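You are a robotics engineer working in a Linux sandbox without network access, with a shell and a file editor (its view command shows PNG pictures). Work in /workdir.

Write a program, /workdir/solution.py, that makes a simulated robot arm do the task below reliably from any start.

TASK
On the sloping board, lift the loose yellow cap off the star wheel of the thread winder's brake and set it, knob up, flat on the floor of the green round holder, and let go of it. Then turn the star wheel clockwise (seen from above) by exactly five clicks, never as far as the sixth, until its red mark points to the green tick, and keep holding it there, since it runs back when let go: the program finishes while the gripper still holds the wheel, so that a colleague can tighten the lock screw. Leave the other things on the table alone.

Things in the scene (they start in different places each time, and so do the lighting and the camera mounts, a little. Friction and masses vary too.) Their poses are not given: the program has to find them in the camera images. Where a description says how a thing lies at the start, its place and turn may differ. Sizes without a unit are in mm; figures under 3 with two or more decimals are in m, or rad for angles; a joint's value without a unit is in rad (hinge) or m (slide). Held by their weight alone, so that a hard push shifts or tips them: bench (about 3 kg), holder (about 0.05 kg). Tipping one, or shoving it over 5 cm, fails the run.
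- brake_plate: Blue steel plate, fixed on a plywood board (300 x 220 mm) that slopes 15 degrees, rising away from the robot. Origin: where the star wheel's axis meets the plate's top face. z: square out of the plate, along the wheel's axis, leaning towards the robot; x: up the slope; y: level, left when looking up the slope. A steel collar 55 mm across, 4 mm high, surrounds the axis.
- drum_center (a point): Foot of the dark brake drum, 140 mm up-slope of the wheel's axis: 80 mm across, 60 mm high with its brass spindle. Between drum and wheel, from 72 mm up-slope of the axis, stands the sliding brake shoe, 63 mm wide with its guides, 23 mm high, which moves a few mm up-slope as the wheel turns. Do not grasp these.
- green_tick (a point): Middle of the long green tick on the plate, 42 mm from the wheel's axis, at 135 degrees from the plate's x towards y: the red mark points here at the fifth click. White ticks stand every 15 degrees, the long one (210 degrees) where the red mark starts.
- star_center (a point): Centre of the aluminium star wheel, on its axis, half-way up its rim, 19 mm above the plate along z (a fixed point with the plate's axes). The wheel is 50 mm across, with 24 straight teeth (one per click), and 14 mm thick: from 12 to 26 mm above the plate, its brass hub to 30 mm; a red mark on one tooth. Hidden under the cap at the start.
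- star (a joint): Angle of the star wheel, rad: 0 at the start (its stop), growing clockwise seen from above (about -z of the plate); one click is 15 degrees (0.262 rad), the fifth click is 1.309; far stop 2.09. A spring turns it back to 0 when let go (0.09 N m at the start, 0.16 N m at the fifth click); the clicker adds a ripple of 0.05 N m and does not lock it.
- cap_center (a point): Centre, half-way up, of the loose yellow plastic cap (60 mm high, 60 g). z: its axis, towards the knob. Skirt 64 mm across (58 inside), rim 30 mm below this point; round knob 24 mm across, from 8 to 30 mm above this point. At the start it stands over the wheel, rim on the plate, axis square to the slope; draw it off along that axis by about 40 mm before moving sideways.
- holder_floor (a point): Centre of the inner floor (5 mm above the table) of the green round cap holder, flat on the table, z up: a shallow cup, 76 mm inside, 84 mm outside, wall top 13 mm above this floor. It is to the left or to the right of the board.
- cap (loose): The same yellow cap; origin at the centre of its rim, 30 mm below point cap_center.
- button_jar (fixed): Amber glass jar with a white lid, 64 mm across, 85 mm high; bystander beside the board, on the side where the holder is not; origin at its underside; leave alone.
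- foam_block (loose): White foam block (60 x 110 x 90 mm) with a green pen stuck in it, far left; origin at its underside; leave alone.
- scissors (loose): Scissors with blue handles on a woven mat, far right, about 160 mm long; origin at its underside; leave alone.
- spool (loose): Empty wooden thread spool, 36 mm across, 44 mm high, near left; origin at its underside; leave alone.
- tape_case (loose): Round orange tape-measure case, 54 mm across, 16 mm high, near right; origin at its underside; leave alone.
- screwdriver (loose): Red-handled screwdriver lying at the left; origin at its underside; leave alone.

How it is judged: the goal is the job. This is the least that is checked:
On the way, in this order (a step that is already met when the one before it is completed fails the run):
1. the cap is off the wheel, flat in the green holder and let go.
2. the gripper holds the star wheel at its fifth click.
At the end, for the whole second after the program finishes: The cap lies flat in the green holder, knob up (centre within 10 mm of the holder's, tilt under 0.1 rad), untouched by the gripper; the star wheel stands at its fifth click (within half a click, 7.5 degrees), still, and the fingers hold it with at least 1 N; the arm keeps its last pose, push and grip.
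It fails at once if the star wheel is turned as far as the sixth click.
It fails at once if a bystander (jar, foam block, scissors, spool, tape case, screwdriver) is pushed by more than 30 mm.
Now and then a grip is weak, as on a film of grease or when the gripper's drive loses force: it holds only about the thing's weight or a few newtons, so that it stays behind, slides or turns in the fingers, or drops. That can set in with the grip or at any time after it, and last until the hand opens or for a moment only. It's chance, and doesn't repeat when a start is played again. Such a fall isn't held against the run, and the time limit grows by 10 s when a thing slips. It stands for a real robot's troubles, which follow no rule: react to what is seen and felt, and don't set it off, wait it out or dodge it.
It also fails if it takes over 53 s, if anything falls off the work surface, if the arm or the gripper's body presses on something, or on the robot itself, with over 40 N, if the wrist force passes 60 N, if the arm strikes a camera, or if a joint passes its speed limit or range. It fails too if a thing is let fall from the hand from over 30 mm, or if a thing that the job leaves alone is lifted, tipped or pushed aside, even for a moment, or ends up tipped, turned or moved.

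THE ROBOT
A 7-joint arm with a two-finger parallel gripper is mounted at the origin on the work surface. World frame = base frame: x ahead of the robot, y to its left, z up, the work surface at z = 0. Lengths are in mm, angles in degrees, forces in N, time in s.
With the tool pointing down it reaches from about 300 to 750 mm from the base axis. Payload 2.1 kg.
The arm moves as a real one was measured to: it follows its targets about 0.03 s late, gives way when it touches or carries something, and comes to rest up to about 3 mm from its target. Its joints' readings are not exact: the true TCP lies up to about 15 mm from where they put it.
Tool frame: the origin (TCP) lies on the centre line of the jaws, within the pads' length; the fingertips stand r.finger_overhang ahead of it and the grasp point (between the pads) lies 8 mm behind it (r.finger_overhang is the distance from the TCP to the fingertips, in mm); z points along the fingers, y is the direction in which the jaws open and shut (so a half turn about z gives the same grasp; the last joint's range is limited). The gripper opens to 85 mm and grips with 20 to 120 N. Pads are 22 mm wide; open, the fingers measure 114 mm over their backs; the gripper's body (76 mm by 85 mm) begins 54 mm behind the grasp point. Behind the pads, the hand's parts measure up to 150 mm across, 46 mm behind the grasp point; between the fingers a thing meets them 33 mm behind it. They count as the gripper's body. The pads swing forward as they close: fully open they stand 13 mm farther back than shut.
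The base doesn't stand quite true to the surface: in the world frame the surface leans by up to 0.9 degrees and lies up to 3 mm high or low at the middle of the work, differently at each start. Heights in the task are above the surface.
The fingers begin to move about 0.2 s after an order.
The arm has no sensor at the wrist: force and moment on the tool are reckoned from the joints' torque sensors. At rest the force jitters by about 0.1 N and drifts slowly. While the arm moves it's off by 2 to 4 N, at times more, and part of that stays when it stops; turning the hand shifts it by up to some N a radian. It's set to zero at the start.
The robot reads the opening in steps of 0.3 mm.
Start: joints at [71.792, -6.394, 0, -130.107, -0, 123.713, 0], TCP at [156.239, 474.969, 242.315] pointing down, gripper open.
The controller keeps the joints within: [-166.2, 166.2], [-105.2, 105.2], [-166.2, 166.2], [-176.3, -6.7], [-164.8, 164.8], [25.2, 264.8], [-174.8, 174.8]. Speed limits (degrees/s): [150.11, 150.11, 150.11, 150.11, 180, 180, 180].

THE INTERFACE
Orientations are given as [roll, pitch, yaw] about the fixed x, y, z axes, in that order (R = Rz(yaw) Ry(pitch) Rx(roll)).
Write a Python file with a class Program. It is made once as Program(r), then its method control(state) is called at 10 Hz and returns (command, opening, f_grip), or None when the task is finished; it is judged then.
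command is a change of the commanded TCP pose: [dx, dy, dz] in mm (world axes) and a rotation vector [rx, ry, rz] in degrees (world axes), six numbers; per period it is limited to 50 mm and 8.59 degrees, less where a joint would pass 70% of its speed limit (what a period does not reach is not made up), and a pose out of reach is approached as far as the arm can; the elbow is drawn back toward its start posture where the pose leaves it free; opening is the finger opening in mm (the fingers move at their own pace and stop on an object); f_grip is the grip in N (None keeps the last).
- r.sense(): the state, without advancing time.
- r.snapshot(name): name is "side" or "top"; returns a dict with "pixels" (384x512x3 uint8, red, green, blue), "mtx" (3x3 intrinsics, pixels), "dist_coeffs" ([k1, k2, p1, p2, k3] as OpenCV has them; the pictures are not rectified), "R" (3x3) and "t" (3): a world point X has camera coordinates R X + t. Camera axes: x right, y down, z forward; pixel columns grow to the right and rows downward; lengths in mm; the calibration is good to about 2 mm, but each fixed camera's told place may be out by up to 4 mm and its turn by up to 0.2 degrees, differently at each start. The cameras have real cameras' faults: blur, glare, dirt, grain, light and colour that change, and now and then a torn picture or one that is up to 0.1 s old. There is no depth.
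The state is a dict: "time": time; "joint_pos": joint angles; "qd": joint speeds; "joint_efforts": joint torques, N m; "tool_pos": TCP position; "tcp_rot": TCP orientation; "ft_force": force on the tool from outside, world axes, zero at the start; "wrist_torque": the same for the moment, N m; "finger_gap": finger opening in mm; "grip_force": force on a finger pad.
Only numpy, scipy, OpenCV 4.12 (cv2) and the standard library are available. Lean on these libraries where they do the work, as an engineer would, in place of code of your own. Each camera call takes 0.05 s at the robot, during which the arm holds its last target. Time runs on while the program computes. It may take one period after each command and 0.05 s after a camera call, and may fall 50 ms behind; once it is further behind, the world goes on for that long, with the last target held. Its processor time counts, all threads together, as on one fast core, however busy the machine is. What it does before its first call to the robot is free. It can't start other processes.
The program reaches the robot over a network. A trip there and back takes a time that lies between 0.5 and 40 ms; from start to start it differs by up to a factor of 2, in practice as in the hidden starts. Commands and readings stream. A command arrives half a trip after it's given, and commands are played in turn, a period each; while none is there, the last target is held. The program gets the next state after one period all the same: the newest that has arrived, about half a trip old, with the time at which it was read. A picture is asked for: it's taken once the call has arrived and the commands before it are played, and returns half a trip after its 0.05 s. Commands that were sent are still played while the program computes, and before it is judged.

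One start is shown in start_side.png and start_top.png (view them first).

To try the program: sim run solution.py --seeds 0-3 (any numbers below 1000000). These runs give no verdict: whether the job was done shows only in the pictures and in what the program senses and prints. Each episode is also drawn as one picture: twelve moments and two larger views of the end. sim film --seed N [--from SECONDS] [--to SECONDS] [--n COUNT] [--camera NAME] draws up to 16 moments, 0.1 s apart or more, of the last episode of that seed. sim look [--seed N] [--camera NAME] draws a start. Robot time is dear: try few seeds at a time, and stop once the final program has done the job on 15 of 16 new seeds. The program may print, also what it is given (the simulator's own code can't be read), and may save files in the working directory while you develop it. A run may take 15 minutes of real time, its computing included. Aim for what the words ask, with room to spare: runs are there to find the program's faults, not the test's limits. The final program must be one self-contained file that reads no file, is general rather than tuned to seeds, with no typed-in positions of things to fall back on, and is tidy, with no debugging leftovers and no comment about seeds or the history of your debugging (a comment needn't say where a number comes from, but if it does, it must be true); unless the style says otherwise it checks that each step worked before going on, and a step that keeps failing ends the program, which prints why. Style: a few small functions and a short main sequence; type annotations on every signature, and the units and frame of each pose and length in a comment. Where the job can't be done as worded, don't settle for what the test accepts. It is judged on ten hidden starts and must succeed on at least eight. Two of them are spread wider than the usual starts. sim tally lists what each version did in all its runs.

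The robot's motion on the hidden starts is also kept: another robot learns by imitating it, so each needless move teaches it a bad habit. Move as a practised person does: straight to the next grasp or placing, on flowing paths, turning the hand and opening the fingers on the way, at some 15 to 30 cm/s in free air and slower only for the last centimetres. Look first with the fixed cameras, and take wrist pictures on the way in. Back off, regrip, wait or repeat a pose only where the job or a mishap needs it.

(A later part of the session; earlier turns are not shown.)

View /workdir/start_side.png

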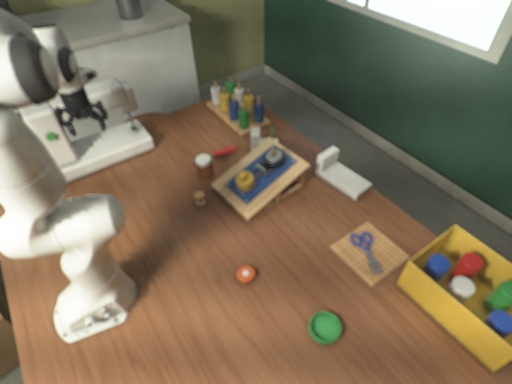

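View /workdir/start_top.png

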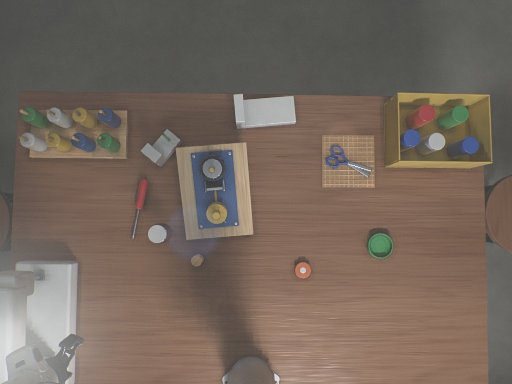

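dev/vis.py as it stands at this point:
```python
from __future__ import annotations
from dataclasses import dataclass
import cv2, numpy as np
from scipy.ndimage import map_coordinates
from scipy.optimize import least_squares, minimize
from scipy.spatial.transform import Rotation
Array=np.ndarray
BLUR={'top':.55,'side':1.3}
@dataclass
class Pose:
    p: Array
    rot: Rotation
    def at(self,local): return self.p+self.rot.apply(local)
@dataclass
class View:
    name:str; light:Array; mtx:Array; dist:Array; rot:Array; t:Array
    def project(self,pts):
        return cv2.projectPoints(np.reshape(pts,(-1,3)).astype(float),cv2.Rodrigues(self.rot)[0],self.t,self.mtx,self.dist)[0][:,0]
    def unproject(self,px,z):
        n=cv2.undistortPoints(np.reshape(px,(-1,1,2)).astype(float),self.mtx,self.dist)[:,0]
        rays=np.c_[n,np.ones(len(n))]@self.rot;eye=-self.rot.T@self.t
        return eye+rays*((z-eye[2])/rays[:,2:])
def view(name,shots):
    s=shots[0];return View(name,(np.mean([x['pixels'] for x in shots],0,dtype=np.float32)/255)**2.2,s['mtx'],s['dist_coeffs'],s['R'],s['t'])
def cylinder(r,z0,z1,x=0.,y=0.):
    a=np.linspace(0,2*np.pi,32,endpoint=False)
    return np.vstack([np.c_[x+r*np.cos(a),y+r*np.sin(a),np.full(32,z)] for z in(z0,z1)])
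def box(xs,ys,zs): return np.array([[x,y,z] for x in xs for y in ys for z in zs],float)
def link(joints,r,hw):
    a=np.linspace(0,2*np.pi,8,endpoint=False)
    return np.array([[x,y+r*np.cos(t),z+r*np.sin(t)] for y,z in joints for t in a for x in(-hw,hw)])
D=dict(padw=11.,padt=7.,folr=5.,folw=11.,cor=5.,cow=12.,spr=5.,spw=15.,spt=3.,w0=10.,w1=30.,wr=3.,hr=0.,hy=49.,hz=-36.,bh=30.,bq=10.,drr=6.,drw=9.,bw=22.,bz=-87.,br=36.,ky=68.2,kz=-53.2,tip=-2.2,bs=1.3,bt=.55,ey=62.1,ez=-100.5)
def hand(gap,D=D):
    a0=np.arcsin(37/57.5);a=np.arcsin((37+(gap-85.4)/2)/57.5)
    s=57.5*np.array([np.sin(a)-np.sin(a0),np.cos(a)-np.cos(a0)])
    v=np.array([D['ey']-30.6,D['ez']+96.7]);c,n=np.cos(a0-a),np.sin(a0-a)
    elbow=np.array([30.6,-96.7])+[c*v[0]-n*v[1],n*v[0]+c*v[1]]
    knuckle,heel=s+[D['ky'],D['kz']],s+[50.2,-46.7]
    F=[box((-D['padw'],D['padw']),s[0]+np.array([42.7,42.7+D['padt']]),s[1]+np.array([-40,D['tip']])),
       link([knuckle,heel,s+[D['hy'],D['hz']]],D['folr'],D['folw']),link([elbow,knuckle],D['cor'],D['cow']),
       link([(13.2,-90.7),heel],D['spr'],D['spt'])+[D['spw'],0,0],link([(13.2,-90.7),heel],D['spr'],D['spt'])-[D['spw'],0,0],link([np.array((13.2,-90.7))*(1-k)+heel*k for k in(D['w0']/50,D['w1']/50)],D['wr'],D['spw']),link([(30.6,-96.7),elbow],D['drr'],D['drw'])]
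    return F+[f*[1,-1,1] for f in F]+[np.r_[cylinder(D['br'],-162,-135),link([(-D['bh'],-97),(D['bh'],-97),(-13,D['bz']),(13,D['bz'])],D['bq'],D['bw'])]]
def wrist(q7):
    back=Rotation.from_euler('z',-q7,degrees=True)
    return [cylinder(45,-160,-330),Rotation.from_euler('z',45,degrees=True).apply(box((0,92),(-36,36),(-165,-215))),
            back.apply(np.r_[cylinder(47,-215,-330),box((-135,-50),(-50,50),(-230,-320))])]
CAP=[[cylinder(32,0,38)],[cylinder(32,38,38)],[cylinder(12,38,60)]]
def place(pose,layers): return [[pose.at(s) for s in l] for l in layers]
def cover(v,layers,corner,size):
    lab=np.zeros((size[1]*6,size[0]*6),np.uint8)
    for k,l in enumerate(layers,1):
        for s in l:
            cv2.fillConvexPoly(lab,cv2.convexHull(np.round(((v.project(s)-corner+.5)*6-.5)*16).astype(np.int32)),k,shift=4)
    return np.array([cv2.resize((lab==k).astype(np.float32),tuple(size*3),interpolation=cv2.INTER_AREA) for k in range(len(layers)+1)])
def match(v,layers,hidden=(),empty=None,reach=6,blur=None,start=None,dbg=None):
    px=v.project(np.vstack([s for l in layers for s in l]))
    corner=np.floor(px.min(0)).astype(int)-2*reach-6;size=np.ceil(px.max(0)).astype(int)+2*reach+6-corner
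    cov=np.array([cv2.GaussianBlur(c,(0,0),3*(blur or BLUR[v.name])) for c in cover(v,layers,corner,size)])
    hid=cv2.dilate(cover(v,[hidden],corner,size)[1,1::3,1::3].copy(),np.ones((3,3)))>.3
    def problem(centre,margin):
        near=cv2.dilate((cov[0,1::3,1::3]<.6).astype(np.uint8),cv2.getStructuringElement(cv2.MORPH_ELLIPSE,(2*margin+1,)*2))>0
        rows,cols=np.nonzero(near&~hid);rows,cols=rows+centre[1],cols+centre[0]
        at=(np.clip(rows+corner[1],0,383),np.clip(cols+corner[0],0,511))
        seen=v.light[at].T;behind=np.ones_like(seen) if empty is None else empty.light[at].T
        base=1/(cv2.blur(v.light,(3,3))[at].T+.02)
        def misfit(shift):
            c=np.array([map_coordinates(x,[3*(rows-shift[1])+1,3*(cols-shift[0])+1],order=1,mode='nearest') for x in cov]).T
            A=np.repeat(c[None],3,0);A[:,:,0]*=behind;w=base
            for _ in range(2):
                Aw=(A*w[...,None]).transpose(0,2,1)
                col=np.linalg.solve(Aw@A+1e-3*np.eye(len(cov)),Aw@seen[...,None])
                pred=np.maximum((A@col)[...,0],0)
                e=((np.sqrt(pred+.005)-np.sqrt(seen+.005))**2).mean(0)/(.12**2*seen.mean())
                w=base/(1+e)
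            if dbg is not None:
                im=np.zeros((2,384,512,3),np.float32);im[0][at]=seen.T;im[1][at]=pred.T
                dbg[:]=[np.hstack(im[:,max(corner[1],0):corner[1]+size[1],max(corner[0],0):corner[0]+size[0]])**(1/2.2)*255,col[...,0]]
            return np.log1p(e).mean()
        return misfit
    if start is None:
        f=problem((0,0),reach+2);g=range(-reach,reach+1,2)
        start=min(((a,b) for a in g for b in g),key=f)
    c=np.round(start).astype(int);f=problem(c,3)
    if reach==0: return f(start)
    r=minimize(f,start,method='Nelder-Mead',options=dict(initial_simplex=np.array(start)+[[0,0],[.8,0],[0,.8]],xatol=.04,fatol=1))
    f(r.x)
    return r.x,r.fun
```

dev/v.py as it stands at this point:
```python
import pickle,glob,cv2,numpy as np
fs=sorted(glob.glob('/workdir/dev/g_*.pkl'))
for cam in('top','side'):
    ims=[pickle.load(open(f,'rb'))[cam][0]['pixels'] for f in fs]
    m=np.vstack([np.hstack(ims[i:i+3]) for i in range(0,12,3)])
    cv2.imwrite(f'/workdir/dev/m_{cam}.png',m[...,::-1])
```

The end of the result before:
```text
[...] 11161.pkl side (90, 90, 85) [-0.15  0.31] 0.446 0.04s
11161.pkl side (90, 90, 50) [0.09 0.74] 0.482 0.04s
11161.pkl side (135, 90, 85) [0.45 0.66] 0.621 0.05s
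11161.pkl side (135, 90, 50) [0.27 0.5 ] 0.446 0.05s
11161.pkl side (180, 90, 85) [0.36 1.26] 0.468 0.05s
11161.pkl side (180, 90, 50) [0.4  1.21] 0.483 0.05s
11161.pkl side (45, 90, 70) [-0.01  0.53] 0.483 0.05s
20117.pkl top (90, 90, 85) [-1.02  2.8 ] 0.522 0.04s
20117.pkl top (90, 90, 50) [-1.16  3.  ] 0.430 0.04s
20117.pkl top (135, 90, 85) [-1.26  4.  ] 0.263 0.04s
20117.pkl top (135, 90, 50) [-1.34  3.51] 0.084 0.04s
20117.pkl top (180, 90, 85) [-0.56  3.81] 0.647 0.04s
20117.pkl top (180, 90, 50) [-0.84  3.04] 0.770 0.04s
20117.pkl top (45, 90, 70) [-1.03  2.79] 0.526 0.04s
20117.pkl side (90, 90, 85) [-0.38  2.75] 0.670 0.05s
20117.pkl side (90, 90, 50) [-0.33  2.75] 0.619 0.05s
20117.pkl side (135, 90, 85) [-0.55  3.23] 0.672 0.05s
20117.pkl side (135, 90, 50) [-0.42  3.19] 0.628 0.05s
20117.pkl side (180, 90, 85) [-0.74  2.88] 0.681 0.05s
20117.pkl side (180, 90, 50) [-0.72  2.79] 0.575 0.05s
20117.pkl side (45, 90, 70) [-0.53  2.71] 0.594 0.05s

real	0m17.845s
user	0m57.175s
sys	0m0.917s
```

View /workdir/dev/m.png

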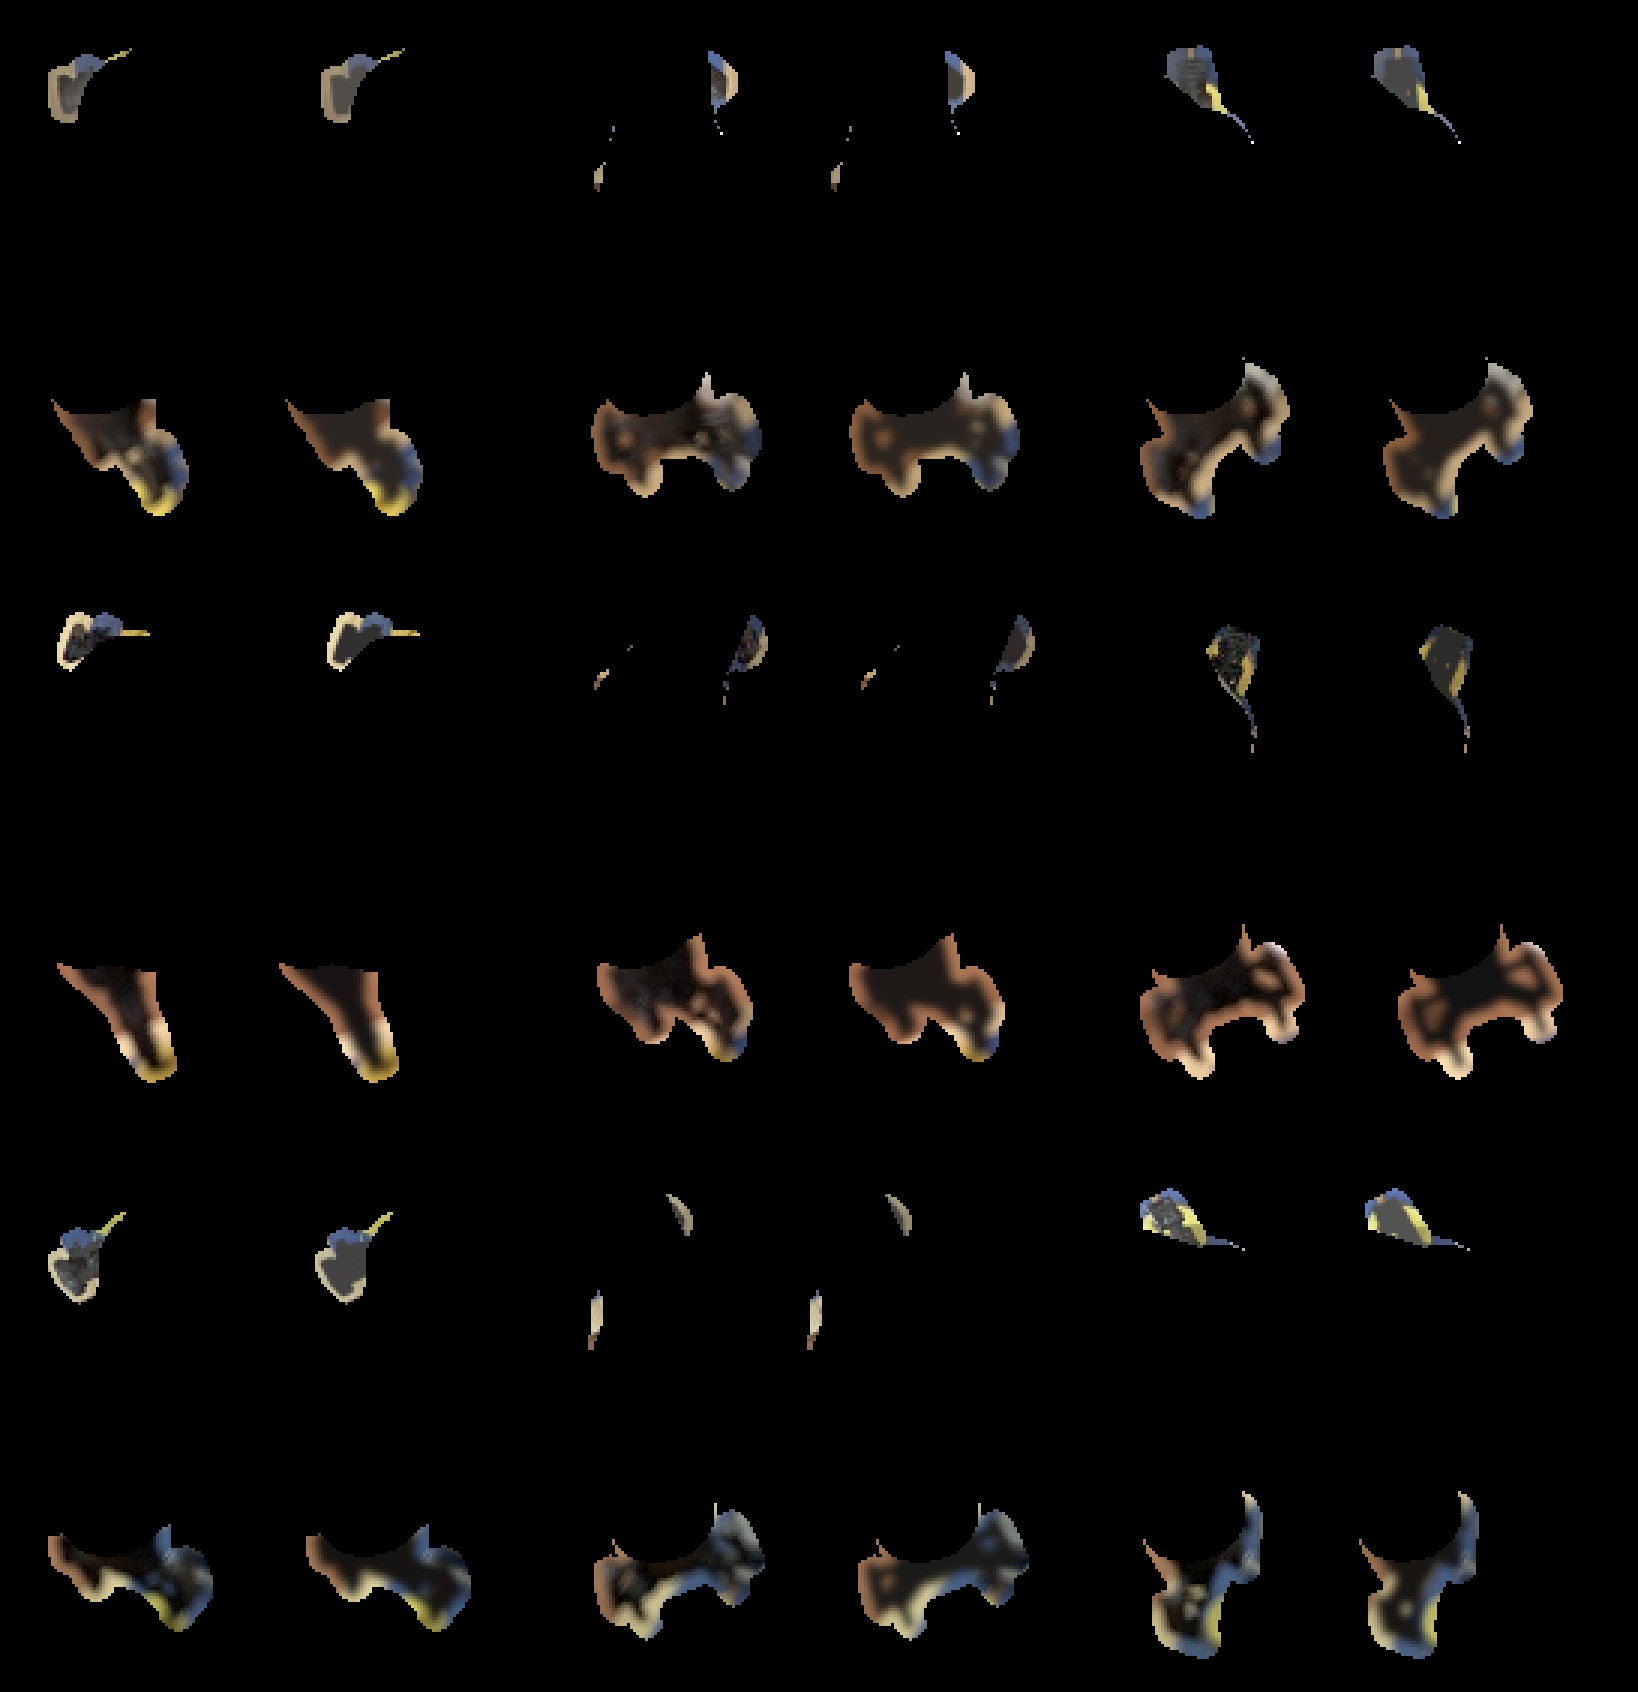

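```bash
cd /workdir; cat > solution.py <<'E'
"""Lift the cap off the brake's star wheel, set it in the holder, turn the wheel five clicks and hold it.

Lengths are in mm, angles in degrees, forces in N and times in s unless a comment says otherwise.
Frames: world = the robot's base; plate = origin on the wheel's axis at the plate's face, x up the slope,
z along the axis; tool = origin at the TCP, z along the fingers, y along the jaws' travel; cap = origin at
the centre of its rim, z towards the knob; holder = origin at the centre of its floor, z up.
"""
from __future__ import annotations

from dataclasses import dataclass, replace
from typing import Any, Callable, Generator, Iterable, Sequence

import cv2
import numpy as np
from scipy.interpolate import BSpline
from scipy.ndimage import map_coordinates
from scipy.optimize import least_squares, minimize
from scipy.spatial.transform import Rotation

Array = np.ndarray
Solids = list[Array]  # convex bodies, each given by its corner points (n x 3, mm)
Command = tuple[Array, float, float]
Steps = Generator[Command, None, Any]

PERIOD = 0.1
UP = np.array([0.0, 0.0, 1.0])
SLOPE = 15.0
PLATE_HEIGHT = 53.0  # plate origin above the table, triangulated from the two cameras
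PLATE_X, PLATE_Y = (-52.5, 192.5), (-65.0, 65.0)  # the plate's outline, plate frame, measured in pictures
FLOOR_HEIGHT = 5.0  # holder's floor above the table
BLUR = {"top": 0.4, "side": 1.4}  # standard deviation of each camera's blur, pixels

OPEN_GAP = 70.0
KNOB_GRASP = 55.0  # TCP above the cap's rim: the fingertips stop 6 mm short of the skirt
WHEEL_GRASP = 22.0  # TCP above the plate: the pads cover the wheel's rim
CAP_JAWS, HOLDER_JAWS, WHEEL_JAWS = 180.0, 160.0, 130.0  # jaw line, from the plate's x towards its y
TURN = 75.0  # five clicks


class Failed(Exception):
    """A step cannot be done; the message says why."""


# ---------------------------------------------------------------- geometry

@dataclass(frozen=True)
class Pose:
    """A frame in the world: origin p (mm) and orientation."""
    p: Array
    rot: Rotation

    def at(self, local: Array | Sequence[float]) -> Array:
        """World position (mm) of points given in this frame (mm)."""
        return self.p + self.rot.apply(local)

    def put(self, solids: Solids) -> Solids:
        return [self.at(s) for s in solids]

    def moved(self, shift: Array) -> Pose:
        """This frame shifted along the world's axes (mm)."""
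        return Pose(self.p + shift, self.rot)

    @property
    def axis(self) -> Array:
        return self.rot.apply(UP)


def about_z(angle: float) -> Rotation:
    return Rotation.from_euler("z", angle, degrees=True)


def tool_over(frame: Pose, height: float, jaws: float) -> Pose:
    """Tool pose `height` mm up the frame's z, pointing down it, jaw line at `jaws` degrees from its x."""
    return Pose(frame.at([0, 0, height]), frame.rot * Rotation.from_euler("xz", [180, jaws - 90], degrees=True))


def cylinder(radius: float, z0: float, z1: float, x: float = 0.0) -> Array:
    a = np.linspace(0, 2 * np.pi, 32, endpoint=False)
    return np.vstack([np.c_[x + radius * np.cos(a), radius * np.sin(a), np.full(32, z)] for z in (z0, z1)])


def box(xs: Iterable[float], ys: Iterable[float], zs: Iterable[float]) -> Array:
    return np.array([[x, y, z] for x in xs for y in ys for z in zs], float)


def link(joints: Iterable[Sequence[float]], radius: float, x0: float, x1: float) -> Array:
    """A rounded bar through joints (y, z), from x0 to x1 wide."""
    a = np.linspace(0, 2 * np.pi, 8, endpoint=False)
    return np.array([[x, y + radius * np.cos(t), z + radius * np.sin(t)]
                     for y, z in joints for t in a for x in (x0, x1)])


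def gripper_shape(gap: float) -> Solids:
    """The gripper at an opening of `gap` mm, tool frame; link sizes were fitted to pictures of it."""
    wide, now = np.arcsin(37 / 57.5), np.arcsin((gap / 2 - 5.7) / 57.5)  # swing of the inner link, rad
    root, drive = np.array([13.2, -90.7]), np.array([30.6, -96.7])
    heel = root + 57.5 * np.array([np.sin(now), np.cos(now)])
    elbow = drive + 32.2 * np.array([np.cos(wide - now), np.sin(wide - now)])
    knuckle = heel + [18, -5.2]
    finger = [box((-11, 11), heel[0] + [-7.5, 3], heel[1] + [6.7, 44.5]),
              link([knuckle, heel, heel + [-4, 5]], 5.5, -7.5, 7.5),
              link([elbow, knuckle], 6.5, -12, 12),
              link([drive, elbow], 4, -5, 5),
              link([root, heel], 6, 8, 15.5), link([root, heel], 6, -15.5, -8),
              link([root + k * (heel - root) for k in (0.2, 0.67)], 4.3, -12, 12)]
    body = np.r_[cylinder(40, -162, -135), link([(-24, -97), (24, -97), (-13, -78), (13, -78)], 9, -15, 15)]
    return finger + [part * [1, -1, 1] for part in finger] + [body]


def wrist_shape(last_joint: float) -> Solids:
    """The links above the gripper, which hide parts of it, tool frame."""
    forearm = np.r_[cylinder(47, -215, -330), box((-135, -50), (-50, 50), (-230, -320))]
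    return [cylinder(45, -160, -330), about_z(45).apply(box((0, 92), (-36, 36), (-165, -215))),
            about_z(-last_joint).apply(forearm)]


# Each list of solids is one patch of even colour; later ones are drawn over earlier ones.
CAP = [[cylinder(32, 0, 38)], [cylinder(32, 38, 38)], [cylinder(12, 38, 60)]]  # cap frame
HOLDER = [[cylinder(42, -5, 13)], [cylinder(42, 13, 13)], [cylinder(38, 13, 13)]]  # holder frame
PLATE = [box(PLATE_X, PLATE_Y, (-4, 0))]  # this and the next two: plate frame
BRAKE = [cylinder(44, 0, 50, x=140), box((68, 110), (-34, 34), (0, 25)), box((36, 72), (-5, 5), (0, 12))]
BOARD = [box((-88, 212), (-110, 110), (-22, -4))]


# ---------------------------------------------------------------- vision

@dataclass(frozen=True)
class View:
    """A picture in linear light (0 to 1) with its camera's calibration."""
    name: str
    light: Array
    mtx: Array
    dist: Array
    rot: Array
    t: Array

    def project(self, points: Array) -> Array:
        """Pixels of world points (mm)."""
        points = np.reshape(points, (-1, 3)).astype(float)
        return cv2.projectPoints(points, cv2.Rodrigues(self.rot)[0], self.t, self.mtx, self.dist)[0][:, 0]

    def unproject(self, pixels: Array, z: float) -> Array:
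        """World points (mm) where the pixels' rays reach height z."""
        flat = cv2.undistortPoints(np.reshape(pixels, (-1, 1, 2)).astype(float), self.mtx, self.dist)[:, 0]
        rays, eye = np.c_[flat, np.ones(len(flat))] @ self.rot, -self.rot.T @ self.t
        return eye + rays * (z - eye[2]) / rays[:, 2:]

    def gradient(self, point: Array) -> Array:
        """Pixels moved per mm along the world's axes (2 x 3) at a world point."""
        return (self.project(point + np.eye(3)) - self.project(point)).T

    def shifted(self, pixels: Array) -> View:
        """The view with its calibration corrected for things appearing `pixels` off."""
        return replace(self, mtx=self.mtx + np.c_[np.zeros((3, 2)), np.r_[pixels, 0]])


Views = dict[str, View]


def photograph(robot: Any, name: str, count: int = 1) -> View:
    shots = [robot.snapshot(name) for _ in range(count)]
    light = (np.mean([s["pixels"] for s in shots], axis=0, dtype=np.float32) / 255) ** 2.2
    return View(name, light, *(shots[0][key] for key in ("mtx", "dist_coeffs", "R", "t")))


def coverage(view: View, layers: list[Solids], corner: Array, size: Array) -> Array:
    """Share of a window's pixels (3 samples a pixel each way) that the background and each layer cover."""
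    labels = np.zeros((size[1] * 6, size[0] * 6), np.uint8)
    for label, solids in enumerate(layers, 1):
        for solid in solids:
            outline = np.round(((view.project(solid) - corner + 0.5) * 6 - 0.5) * 16).astype(np.int32)
            cv2.fillConvexPoly(labels, cv2.convexHull(outline), label, shift=4)
    return np.array([cv2.resize((labels == k).astype(np.float32), size * 3, interpolation=cv2.INTER_AREA)
                     for k in range(len(layers) + 1)])


def colour_misfit(shares: Array, seen: Array, behind: Array, weight: Array) -> float:
    """Robust misfit of pixels (3 x n) to the layers' shares (n x k), each layer taking its best colour."""
    design = np.repeat(shares[None], 3, axis=0)
    design[:, :, 0] *= behind
    error = np.zeros(len(shares))
    for _ in range(2):
        weighted = (design * (weight / (1 + error))[..., None]).transpose(0, 2, 1)
        colours = np.linalg.solve(weighted @ design + 1e-3 * np.eye(shares.shape[1]), weighted @ seen[..., None])
        drawn = np.maximum((design @ colours)[..., 0], 0)
        error = ((np.sqrt(drawn + 0.005) - np.sqrt(seen + 0.005)) ** 2).mean(0) / (0.015 * seen.mean())
    return float(np.log1p(error).mean())


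def match(view: View, layers: list[Solids], hidden: Solids, empty: View | None = None,
          reach: int = 6) -> tuple[Array, Array]:
    """How far (pixels) the layers (world frame) appear from where they are expected, and the weight of that
    reading (2 x 2, per square pixel). `hidden` masks pixels out; `empty` shows what lies behind the layers."""
    outline = view.project(np.vstack([solid for solids in layers for solid in solids]))
    corner = np.floor(outline.min(0)).astype(int) - reach - 6
    size = np.ceil(outline.max(0)).astype(int) + reach + 6 - corner
    shares = [cv2.GaussianBlur(c, (0, 0), 3 * BLUR[view.name]) for c in coverage(view, layers, corner, size)]
    masked = cv2.dilate(coverage(view, [hidden], corner, size)[1, 1::3, 1::3].copy(), np.ones((3, 3))) > 0.3
    smooth = cv2.blur(view.light, (3, 3))

    def misfit_near(centre: Sequence[int], margin: int) -> tuple[Callable[[Array], float], int]:
        disc = cv2.getStructuringElement(cv2.MORPH_ELLIPSE, (2 * margin + 1, 2 * margin + 1))
        rows, cols = np.nonzero(cv2.dilate((shares[0][1::3, 1::3] < 0.6).astype(np.uint8), disc) & ~masked)
        rows, cols = rows + centre[1], cols + centre[0]
        at = np.clip(rows + corner[1], 0, smooth.shape[0] - 1), np.clip(cols + corner[0], 0, smooth.shape[1] - 1)
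        seen, weight = view.light[at].T, 1 / (smooth[at].T + 0.02)
        behind = np.ones_like(seen) if empty is None else empty.light[at].T

        def misfit(shift: Array) -> float:
            samples = [3 * (rows - shift[1]) + 1, 3 * (cols - shift[0]) + 1]
            moved = np.array([map_coordinates(s, samples, order=1, mode="nearest") for s in shares])
            return colour_misfit(moved.T, seen, behind, weight) if len(rows) else 0.0
        return misfit, len(rows)

    grid = range(-reach, reach + 1, 2)
    rough = np.array(min(((u, v) for u in grid for v in grid), key=misfit_near((0, 0), reach + 2)[0]))
    misfit, count = misfit_near(rough, 4)
    best = minimize(misfit, rough, method="Nelder-Mead",
                    options={"initial_simplex": rough + np.array([[0, 0], [0.8, 0], [0, 0.8]]), "xatol": 0.04})
    uu, vv, uv = (misfit(best.x + d) + misfit(best.x - d) - 2 * best.fun for d in np.array([[1, 0], [0, 1], [1, 1]]))
    values, vectors = np.linalg.eigh(np.array([[uu, (uv - uu - vv) / 2], [(uv - uu - vv) / 2, vv]]))
    sharpness = np.maximum(values, 0) * count / 10
    return best.x, vectors @ np.diag(sharpness / (1 + 0.1 * sharpness)) @ vectors.T


def triangulate(views: Views, sightings: dict[str, tuple[Array, Array]], point: Array, spread: float) -> Array:
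    """World shift (mm) of a thing near `point` that explains the sightings; `spread` (mm) is its prior size."""
    normal, pull = np.eye(3) / spread ** 2, np.zeros(3)
    for name, (shift, weight) in sightings.items():
        gradient = views[name].gradient(point)
        normal, pull = normal + gradient.T @ weight @ gradient, pull + gradient.T @ weight @ shift
    return np.linalg.solve(normal, pull)


def tint(view: View, mix: Sequence[float]) -> Array:
    """A mix of red, green and blue as a share of each pixel's brightness."""
    colour = cv2.GaussianBlur(view.light, (0, 0), 0.7) ** (1 / 2.2)
    return colour @ np.float32(mix) / (colour.mean(axis=2) + 0.05)


def blobs(view: View, mask: Array, z: float) -> list[tuple[Array, Array, float]]:
    """Centre (world, mm), sides (mm, long one first) and heading of the mask's patches, taken at height z."""
    found = []
    mask = cv2.morphologyEx(mask.astype(np.uint8), cv2.MORPH_CLOSE, np.ones((5, 5)))
    for contour in cv2.findContours(mask, cv2.RETR_EXTERNAL, cv2.CHAIN_APPROX_NONE)[0]:
        if cv2.contourArea(contour) > 60:
            centre, sides, angle = cv2.minAreaRect(view.unproject(contour, z)[:, :2].astype(np.float32))
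            heading = (angle + (90 if sides[0] > sides[1] else 180)) % 180 - 90
            found.append((np.r_[centre, z], np.sort(sides)[::-1], heading))
    return found


def plate_pose(x: float, y: float, heading: float) -> Pose:
    return Pose(np.array([x, y, PLATE_HEIGHT]), Rotation.from_euler("yz", [-SLOPE, heading], degrees=True))


def fit_plate_edges(top: View, guess: Array) -> tuple[Pose, float]:
    """Refine the plate's (x, y, heading) on its blue edges; also gives the share of the outline that fits."""
    corners = box(PLATE_X, PLATE_Y, [0])[[0, 2, 3, 1]]
    sides = np.roll(corners, -1, axis=0) - corners
    rim = np.vstack([corners + k * sides for k in np.linspace(0.05, 0.95, 20)])
    outward = np.tile(np.cross(sides, UP), (20, 1)) / 200
    blue = cv2.GaussianBlur(top.light ** (1 / 2.2) @ np.float32([-1, 0, 1]), (0, 0), 0.7)
    for reach in (6, 2):  # pixels
        pose, steps = plate_pose(*guess), np.linspace(-reach, reach, 20 * reach + 1)
        pixels = top.project(pose.at(rim))
        normal = top.project(pose.at(rim + outward)) - pixels
        normal /= np.linalg.norm(normal, axis=1, keepdims=True)
        profile = map_coordinates(blue, (pixels + steps[:, None, None] * normal).T[::-1])
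        edge = pixels + normal * steps[np.gradient(profile, axis=1).argmin(axis=1), None]
        fit = least_squares(lambda g: ((top.project(plate_pose(*g).at(rim)) - edge) * normal).sum(1),
                            guess, loss="cauchy", f_scale=0.3)
        guess = fit.x
    return plate_pose(*guess), float(np.mean(np.abs(fit.fun) < 0.6))


def find_plate(top: View) -> Pose | None:
    blue, middle = tint(top, (-1, 0, 1)), np.mean(PLATE_X)
    for level in (0.25, 0.12, 0.4, 0.0):
        for centre, sides, heading in blobs(top, blue > level, PLATE_HEIGHT + middle * np.sin(np.radians(SLOPE))):
            if 180 < sides[0] < 270 and 100 < sides[1] < 160:
                origin = centre - plate_pose(0, 0, heading).rot.apply([middle, 0, 0])
                plate, agreeing = fit_plate_edges(top, np.r_[origin[:2], heading])
                if agreeing > 0.65:
                    return plate
    return None


def find_holder(top: View) -> Pose | None:
    """The round green patch of the holder's size within the arm's reach."""
    green = tint(top, (-0.8, 1, -0.2))
    for level in (0.25, 0.15, 0.35, 0.07):
        for centre, sides, _ in blobs(top, green > level, FLOOR_HEIGHT + 10):
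            if np.abs(sides - 83).max() < 11 and np.hypot(*centre[:2]) < 850:
                holder = Pose(np.r_[centre[:2], FLOOR_HEIGHT], Rotation.identity())
                shift, _ = match(top, [holder.put(s) for s in HOLDER], [], reach=2)
                return replace(holder, p=top.unproject(top.project(holder.p) + shift, FLOOR_HEIGHT)[0])
    return None


@dataclass(frozen=True)
class Scene:
    """Poses in the world as the top camera places them, and the first views, calibrated anew on each thing."""
    plate: Pose
    holder: Pose
    at_plate: Views
    at_holder: Views


def survey(robot: Any) -> Scene:
    for _ in range(3):
        top, side = photograph(robot, "top", 2), photograph(robot, "side")
        plate, holder = find_plate(top), find_holder(top)
        if plate is not None and holder is not None:
            on_plate, _ = match(side, [plate.put(s) for s in [PLATE] + CAP], plate.put(BRAKE), reach=4)
            on_holder, _ = match(side, [holder.put(s) for s in HOLDER], hiding_holder(plate, holder), reach=4)
            return Scene(plate, holder, {"top": top, "side": side.shifted(on_plate)},
                         {"top": top, "side": side.shifted(on_holder)})
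    raise Failed("the blue plate was not found" if plate is None else "the green holder was not found")


def hiding_holder(plate: Pose, holder: Pose) -> Solids:
    """What may stand between the side camera and the holder."""
    return plate.put(BOARD + BRAKE) if holder.p[1] > plate.p[1] else []


# ---------------------------------------------------------------- motion

class Arm:
    """The commanded pose and the newest state. Poses are in the world as the joints' readings place it."""

    def __init__(self, robot: Any) -> None:
        self.robot, self.state = robot, robot.sense()
        self.target, self.gap, self.grip = self.pose, OPEN_GAP, 40.0

    @property
    def pose(self) -> Pose:
        return Pose(np.array(self.state["tool_pos"]), Rotation.from_euler("xyz", self.state["tcp_rot"], degrees=True))

    @property
    def force(self) -> Array:
        return np.array(self.state["ft_force"])

    def step(self, target: Pose) -> Command:
        change = np.r_[target.p - self.target.p, (target.rot * self.target.rot.inv()).as_rotvec(degrees=True)]
        self.target = target
        return change, self.gap, self.grip

    def hold(self, periods: int) -> Steps:
        for _ in range(periods):
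            yield self.step(self.target)


def glide(start: Pose, via: Sequence[Array], end: Pose, straight: tuple[float, float] = (0, 0),
          top_speed: float = 280.0, end_speed: float = 0.0) -> list[Pose]:
    """Poses, one a period, along a rounded path past the `via` points (world, mm). Over the first and last
    `straight` mm the hand keeps its orientation and goes slower. Speeds are in mm/s."""
    points = np.array([start.p, *(via or [(start.p + end.p) / 2]), end.p])
    knots = np.r_[0, 0, np.linspace(0, 1, len(points) - 1), 1, 1]
    curve = BSpline(knots, points, 2)(np.linspace(0, 1, 300))
    piece = np.linalg.norm(np.diff(curve, axis=0), axis=1) + 1e-6
    gone = np.r_[0, np.cumsum(piece)]
    share = np.clip((gone - straight[0]) / max(gone[-1] - sum(straight), gone[-1] / 4), 0, 1)
    share = share ** 2 * (3 - 2 * share)
    share[-1] = 1
    turn = (end.rot * start.rot.inv()).as_rotvec(degrees=True)
    bend = np.linalg.norm(np.gradient(np.gradient(curve, gone, axis=0), gone, axis=0), axis=1)
    speed = np.minimum(65 / (np.linalg.norm(turn) * np.gradient(share, gone) + 1e-6), np.sqrt(900 / (bend + 1e-6)))
    speed = np.minimum(speed, np.where((gone < straight[0]) | (gone[-1] - gone < straight[1]), 120, top_speed))
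    speed[0], speed[-1] = 0, end_speed
    speed = np.sqrt((speed ** 2 + 2 * 500 * np.abs(gone[:, None] - gone)).min(axis=1))  # 500 mm/s2 at most
    clock = np.r_[0, np.cumsum(2 * piece / (speed[1:] + speed[:-1]))]
    ticks = np.linspace(0, clock[-1], int(np.ceil(clock[-1] / PERIOD)) + 1)[1:]
    return [Pose(np.array([np.interp(t, clock, c) for c in curve.T]),
                 Rotation.from_rotvec(turn * np.interp(t, clock, share), degrees=True) * start.rot) for t in ticks]


def follow(arm: Arm, path: list[Pose]) -> Steps:
    for pose in path:
        yield arm.step(pose)


def close_fingers(arm: Arm, grip: float) -> Steps:
    """Close, giving way along the jaws so that they centre on the thing; returns the opening (mm)."""
    arm.gap, arm.grip = 0.0, grip
    yield from arm.hold(2)
    rest, jaws, last, still = arm.force, arm.target.rot.apply([0, 1, 0]), np.inf, 0
    for _ in range(20):
        push = (arm.force - rest) @ jaws
        yield arm.step(arm.target.moved(jaws * give(push)))
        gap = arm.state["finger_gap"]
        still, last = (still + 1 if abs(gap - last) < 0.4 and gap < OPEN_GAP - 5 else 0), gap
        if still >= 1 and abs(push) < 3:
            break
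    return last


def give(push: Array | float) -> Array:
    """Travel (mm) in one period that eases a force (N) beyond the sensor's own error."""
    return np.clip(0.08 * (push - np.clip(push, -1.5, 1.5)), -2, 2)


def touch_down(arm: Arm, depth: float) -> Steps:
    """Sink at 30 mm/s until something bears the hand, `depth` mm at most; returns whether something did."""
    recent = [arm.force[2]]
    for _ in range(int(depth / 3)):
        yield arm.step(arm.target.moved(-3 * UP))
        if arm.force[2] - np.median(recent[-6:]) > 5:
            return True
        recent.append(arm.force[2])
    return False


# ---------------------------------------------------------------- the job

def look_at_hand(arm: Arm, first: Views, error: Array, spread: float, cap: Pose | None = None) -> Array:
    """Where the hand is seen less where its joints put it (world, mm), given a guess `error` good to `spread`
    mm. `cap` is the pose of the carried cap in the tool frame."""
    views = {name: replace(old, light=photograph(arm.robot, name).light) for name, old in first.items()}
    arm.state = arm.robot.sense()
    hand = arm.pose.moved(error)
    layers = [hand.put(cap.put(solids)) for solids in CAP] if cap is not None else []
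    layers.append(hand.put(gripper_shape(arm.state["finger_gap"])))
    wrist = hand.put(wrist_shape(arm.state["joint_pos"][6]))
    sightings = {name: match(view, layers, wrist, first[name], 6 if spread > 5 else 4) for name, view in views.items()}
    return error + triangulate(views, sightings, hand.p, spread)


def crossing(scene: Scene) -> float:
    """Height (world, mm) at which the TCP, with the cap under it, clears all between the wheel and the holder."""
    line = np.linspace(scene.plate.p, scene.holder.p, 30)
    near_drum = np.linalg.norm((line - scene.plate.at([140, 0, 30]))[:, :2], axis=1).min() < 125
    return KNOB_GRASP + (185 if near_drum else 125)


def job(arm: Arm) -> Steps:
    scene = survey(arm.robot)
    plate, holder = scene.plate, scene.holder
    hover = tool_over(plate, 90, CAP_JAWS)
    yield from follow(arm, glide(arm.target, [hover.p + 70 * plate.axis], hover))
    yield from arm.hold(1)
    error = look_at_hand(arm, scene.at_plate, np.zeros(3), 10)
    print("error", error.round(1))
    grasp = tool_over(plate, KNOB_GRASP, CAP_JAWS).moved(-error)
    yield from follow(arm, glide(arm.target, [grasp.p + 20 * plate.axis], grasp, top_speed=120))
    gap = yield from close_fingers(arm, 40)
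    print("gap", gap, plate.rot.inv().apply(arm.pose.p - grasp.p).round(1))
    heading = plate.rot.as_euler("ZYX", degrees=True)[0]
    hover = tool_over(holder, KNOB_GRASP + 30, heading + HOLDER_JAWS).moved(-error)
    high = crossing(scene)
    lift = (high - arm.target.p[2]) / plate.axis[2]
    via = [arm.target.p + k * plate.axis for k in (25, max(lift, 65))] + [np.r_[hover.p[:2], high]]
    via.insert(2, (via[1] + via[2]) / 2)
    yield from follow(arm, glide(arm.target, via, hover, (45, 0)))
    yield from arm.hold(1)
    carried = Pose(np.array([0, 0, KNOB_GRASP]), Rotation.from_euler("x", 180, degrees=True))
    there = look_at_hand(arm, scene.at_holder, error, 4, carried)
    print("there", (there - error).round(1), arm.state["finger_gap"])
    seat = tool_over(holder, KNOB_GRASP, heading + HOLDER_JAWS).moved(-there)
    yield from follow(arm, glide(arm.target, [seat.p + 20 * UP], seat.moved(6 * UP), top_speed=80, end_speed=30))
    touched = yield from touch_down(arm, 18)
    print("touch", touched, (arm.pose.p - seat.p).round(1))
    arm.gap = OPEN_GAP
    yield arm.step(replace(arm.target, p=np.r_[arm.target.p[:2], arm.pose.p[2]]))
    yield from arm.hold(3)
    grasp = tool_over(plate, WHEEL_GRASP, WHEEL_JAWS).moved(-error)
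    via = [arm.target.p + 15 * UP, np.r_[arm.target.p[:2], high - 40], grasp.p + 90 * plate.axis, grasp.p + 20 * plate.axis]
    via.insert(2, (via[1] + via[2]) / 2)
    yield from follow(arm, glide(arm.target, via, grasp, (25, 35)))
    gap = yield from close_fingers(arm, 60)
    print("gap", gap, plate.rot.inv().apply(arm.pose.p - grasp.p).round(1))
    start, rest = arm.target, arm.force
    for k in np.linspace(0, 1, 21)[1:]:
        rot = Rotation.from_rotvec(-plate.axis * TURN * k * k * (3 - 2 * k), degrees=True) * start.rot
        yield arm.step(Pose(arm.target.p + give(arm.force - rest), rot))
    yield from arm.hold(3)
    print("end", plate.rot.inv().apply(arm.pose.p - grasp.p).round(1))
    photograph(arm.robot, "top", 3), photograph(arm.robot, "side")


class Program:
    def __init__(self, r: Any) -> None:
        self.arm = Arm(r)
        self.steps = job(self.arm)

    def control(self, state: dict[str, Any]) -> Command | None:
        self.arm.state = state
        try:
            return next(self.steps, None)
        except Failed as reason:
            print(f"Stopped: {reason}")
            return None
E
cat > dev/t2.py <<'E'
import sys,pickle,glob,time;sys.path.insert(0,'/workdir')
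import solution as S,numpy as np
np.set_printoptions(precision=1,suppress=True,linewidth=200)
class Fake:
    def __init__(s,d): s.d=d;s.n=0
    def snapshot(s,k): s.n+=1;return s.d[k][s.n%len(s.d[k])]
for f in sorted(glob.glob('/workdir/dev/g_*.pkl')):
    d=pickle.load(open(f,'rb'));t=time.time();sc=S.survey(Fake(d));m=d['side'][0]['mtx']
    print(f[-10:],sc.plate.p,sc.plate.rot.as_euler('ZYX',degrees=True)[0].round(1),sc.holder.p,(sc.at_plate['side'].mtx-m)[:2,2],(sc.at_holder['side'].mtx-m)[:2,2],S.crossing(sc),'%.2f'%(time.time()-t))
E
OMP_NUM_THREADS=1 python3 dev/t2.py
cat > dev/wrap.txt <<'E'

import pickle as _pk
_Base = Program
class _Rec:
    def __init__(s, r): s.r=r; s.pics=[]; s.finger_overhang=r.finger_overhang
    def sense(s): return s.r.sense()
    def snapshot(s, n):
        p=s.r.snapshot(n); s.pics.append((n,p,s.r.sense())); return p
class Program(_Base):
    def __init__(s, r):
        s.rec=_Rec(r); s.log=[]; super().__init__(s.rec)
    def control(s, st):
        t=s.arm.target
        c=super().control(st)
        s.log.append(dict(st,cp=t.p,cr=t.rot.as_rotvec(),cmd=c))
        if c is None:
            k=int(abs(s.rec.pics[0][1]['t'][0])*1000); print('key',k,'t=%.1f'%st['time'])
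            _pk.dump(dict(log=s.log,pics=s.rec.pics),open('/workdir/dev/r_%d.pkl'%k,'wb'))
        return c
E
cat > dev/run.sh <<'E'
cd /workdir; cat solution.py dev/wrap.txt > dev/logged.py; sim run dev/logged.py --seeds $1
E
```

```text
g_1013.pkl [579.3   2.9  53. ] 4.2 [ 548.4 -297.8    5. ] [-1.2  0.7] [-0.6  3.2] 180.0 0.14
_11161.pkl [542.5  12.5  53. ] -21.2 [ 536.2 -198.7    5. ] [ 0.7 -0.4] [-0.2  2.9] 240.0 0.13
_12301.pkl [576.6 -60.3  53. ] 13.5 [ 586.6 -391.2    5. ] [-0.3  1. ] [-1.8  2.6] 180.0 0.14
_12326.pkl [545.5   4.4  53. ] -32.8 [467.9 412.9   5. ] [0.6 1.2] [-1.   1.5] 180.0 0.13
_19045.pkl [465.9 -20.6  53. ] -16.6 [513.  289.5   5. ] [-2.6 -0.8] [-2.5  0.6] 180.0 0.12
_19479.pkl [569.9   2.4  53. ] 1.1 [ 374.2 -219.9    5. ] [-1.8  0.8] [-2.4  0.6] 180.0 0.14
_20117.pkl [546.  -33.8  53. ] 25.4 [497.9 276.8   5. ] [3.2 1.3] [2.1 1.2] 240.0 0.13
_23719.pkl [460.1  33.6  53. ] -20.2 [350.6 254.8   5. ] [ 1.8 -1.5] [0.9 1.1] 180.0 0.13
_25962.pkl [511.8  97.4  53. ] 7.0 [ 459.8 -368.2    5. ] [-0.7  0.3] [0.2 1.4] 180.0 0.12
g_7010.pkl [531.3 115.8  53. ] 4.8 [553.4 329.7   5. ] [-1.1 -0.3] [-1.3  0.5] 180.0 0.12
g_8177.pkl [450.3 -23.   53. ] -13.8 [432.3 218.8   5. ] [-0.5 -0.2] [-1.   0.2] 180.0 0.12
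g_8339.pkl [466.5  66.9  53. ] 7.9 [624.5 359.7   5. ] [ 0.3 -2.2] [ 0.3 -0.3] 240.0 0.11
```

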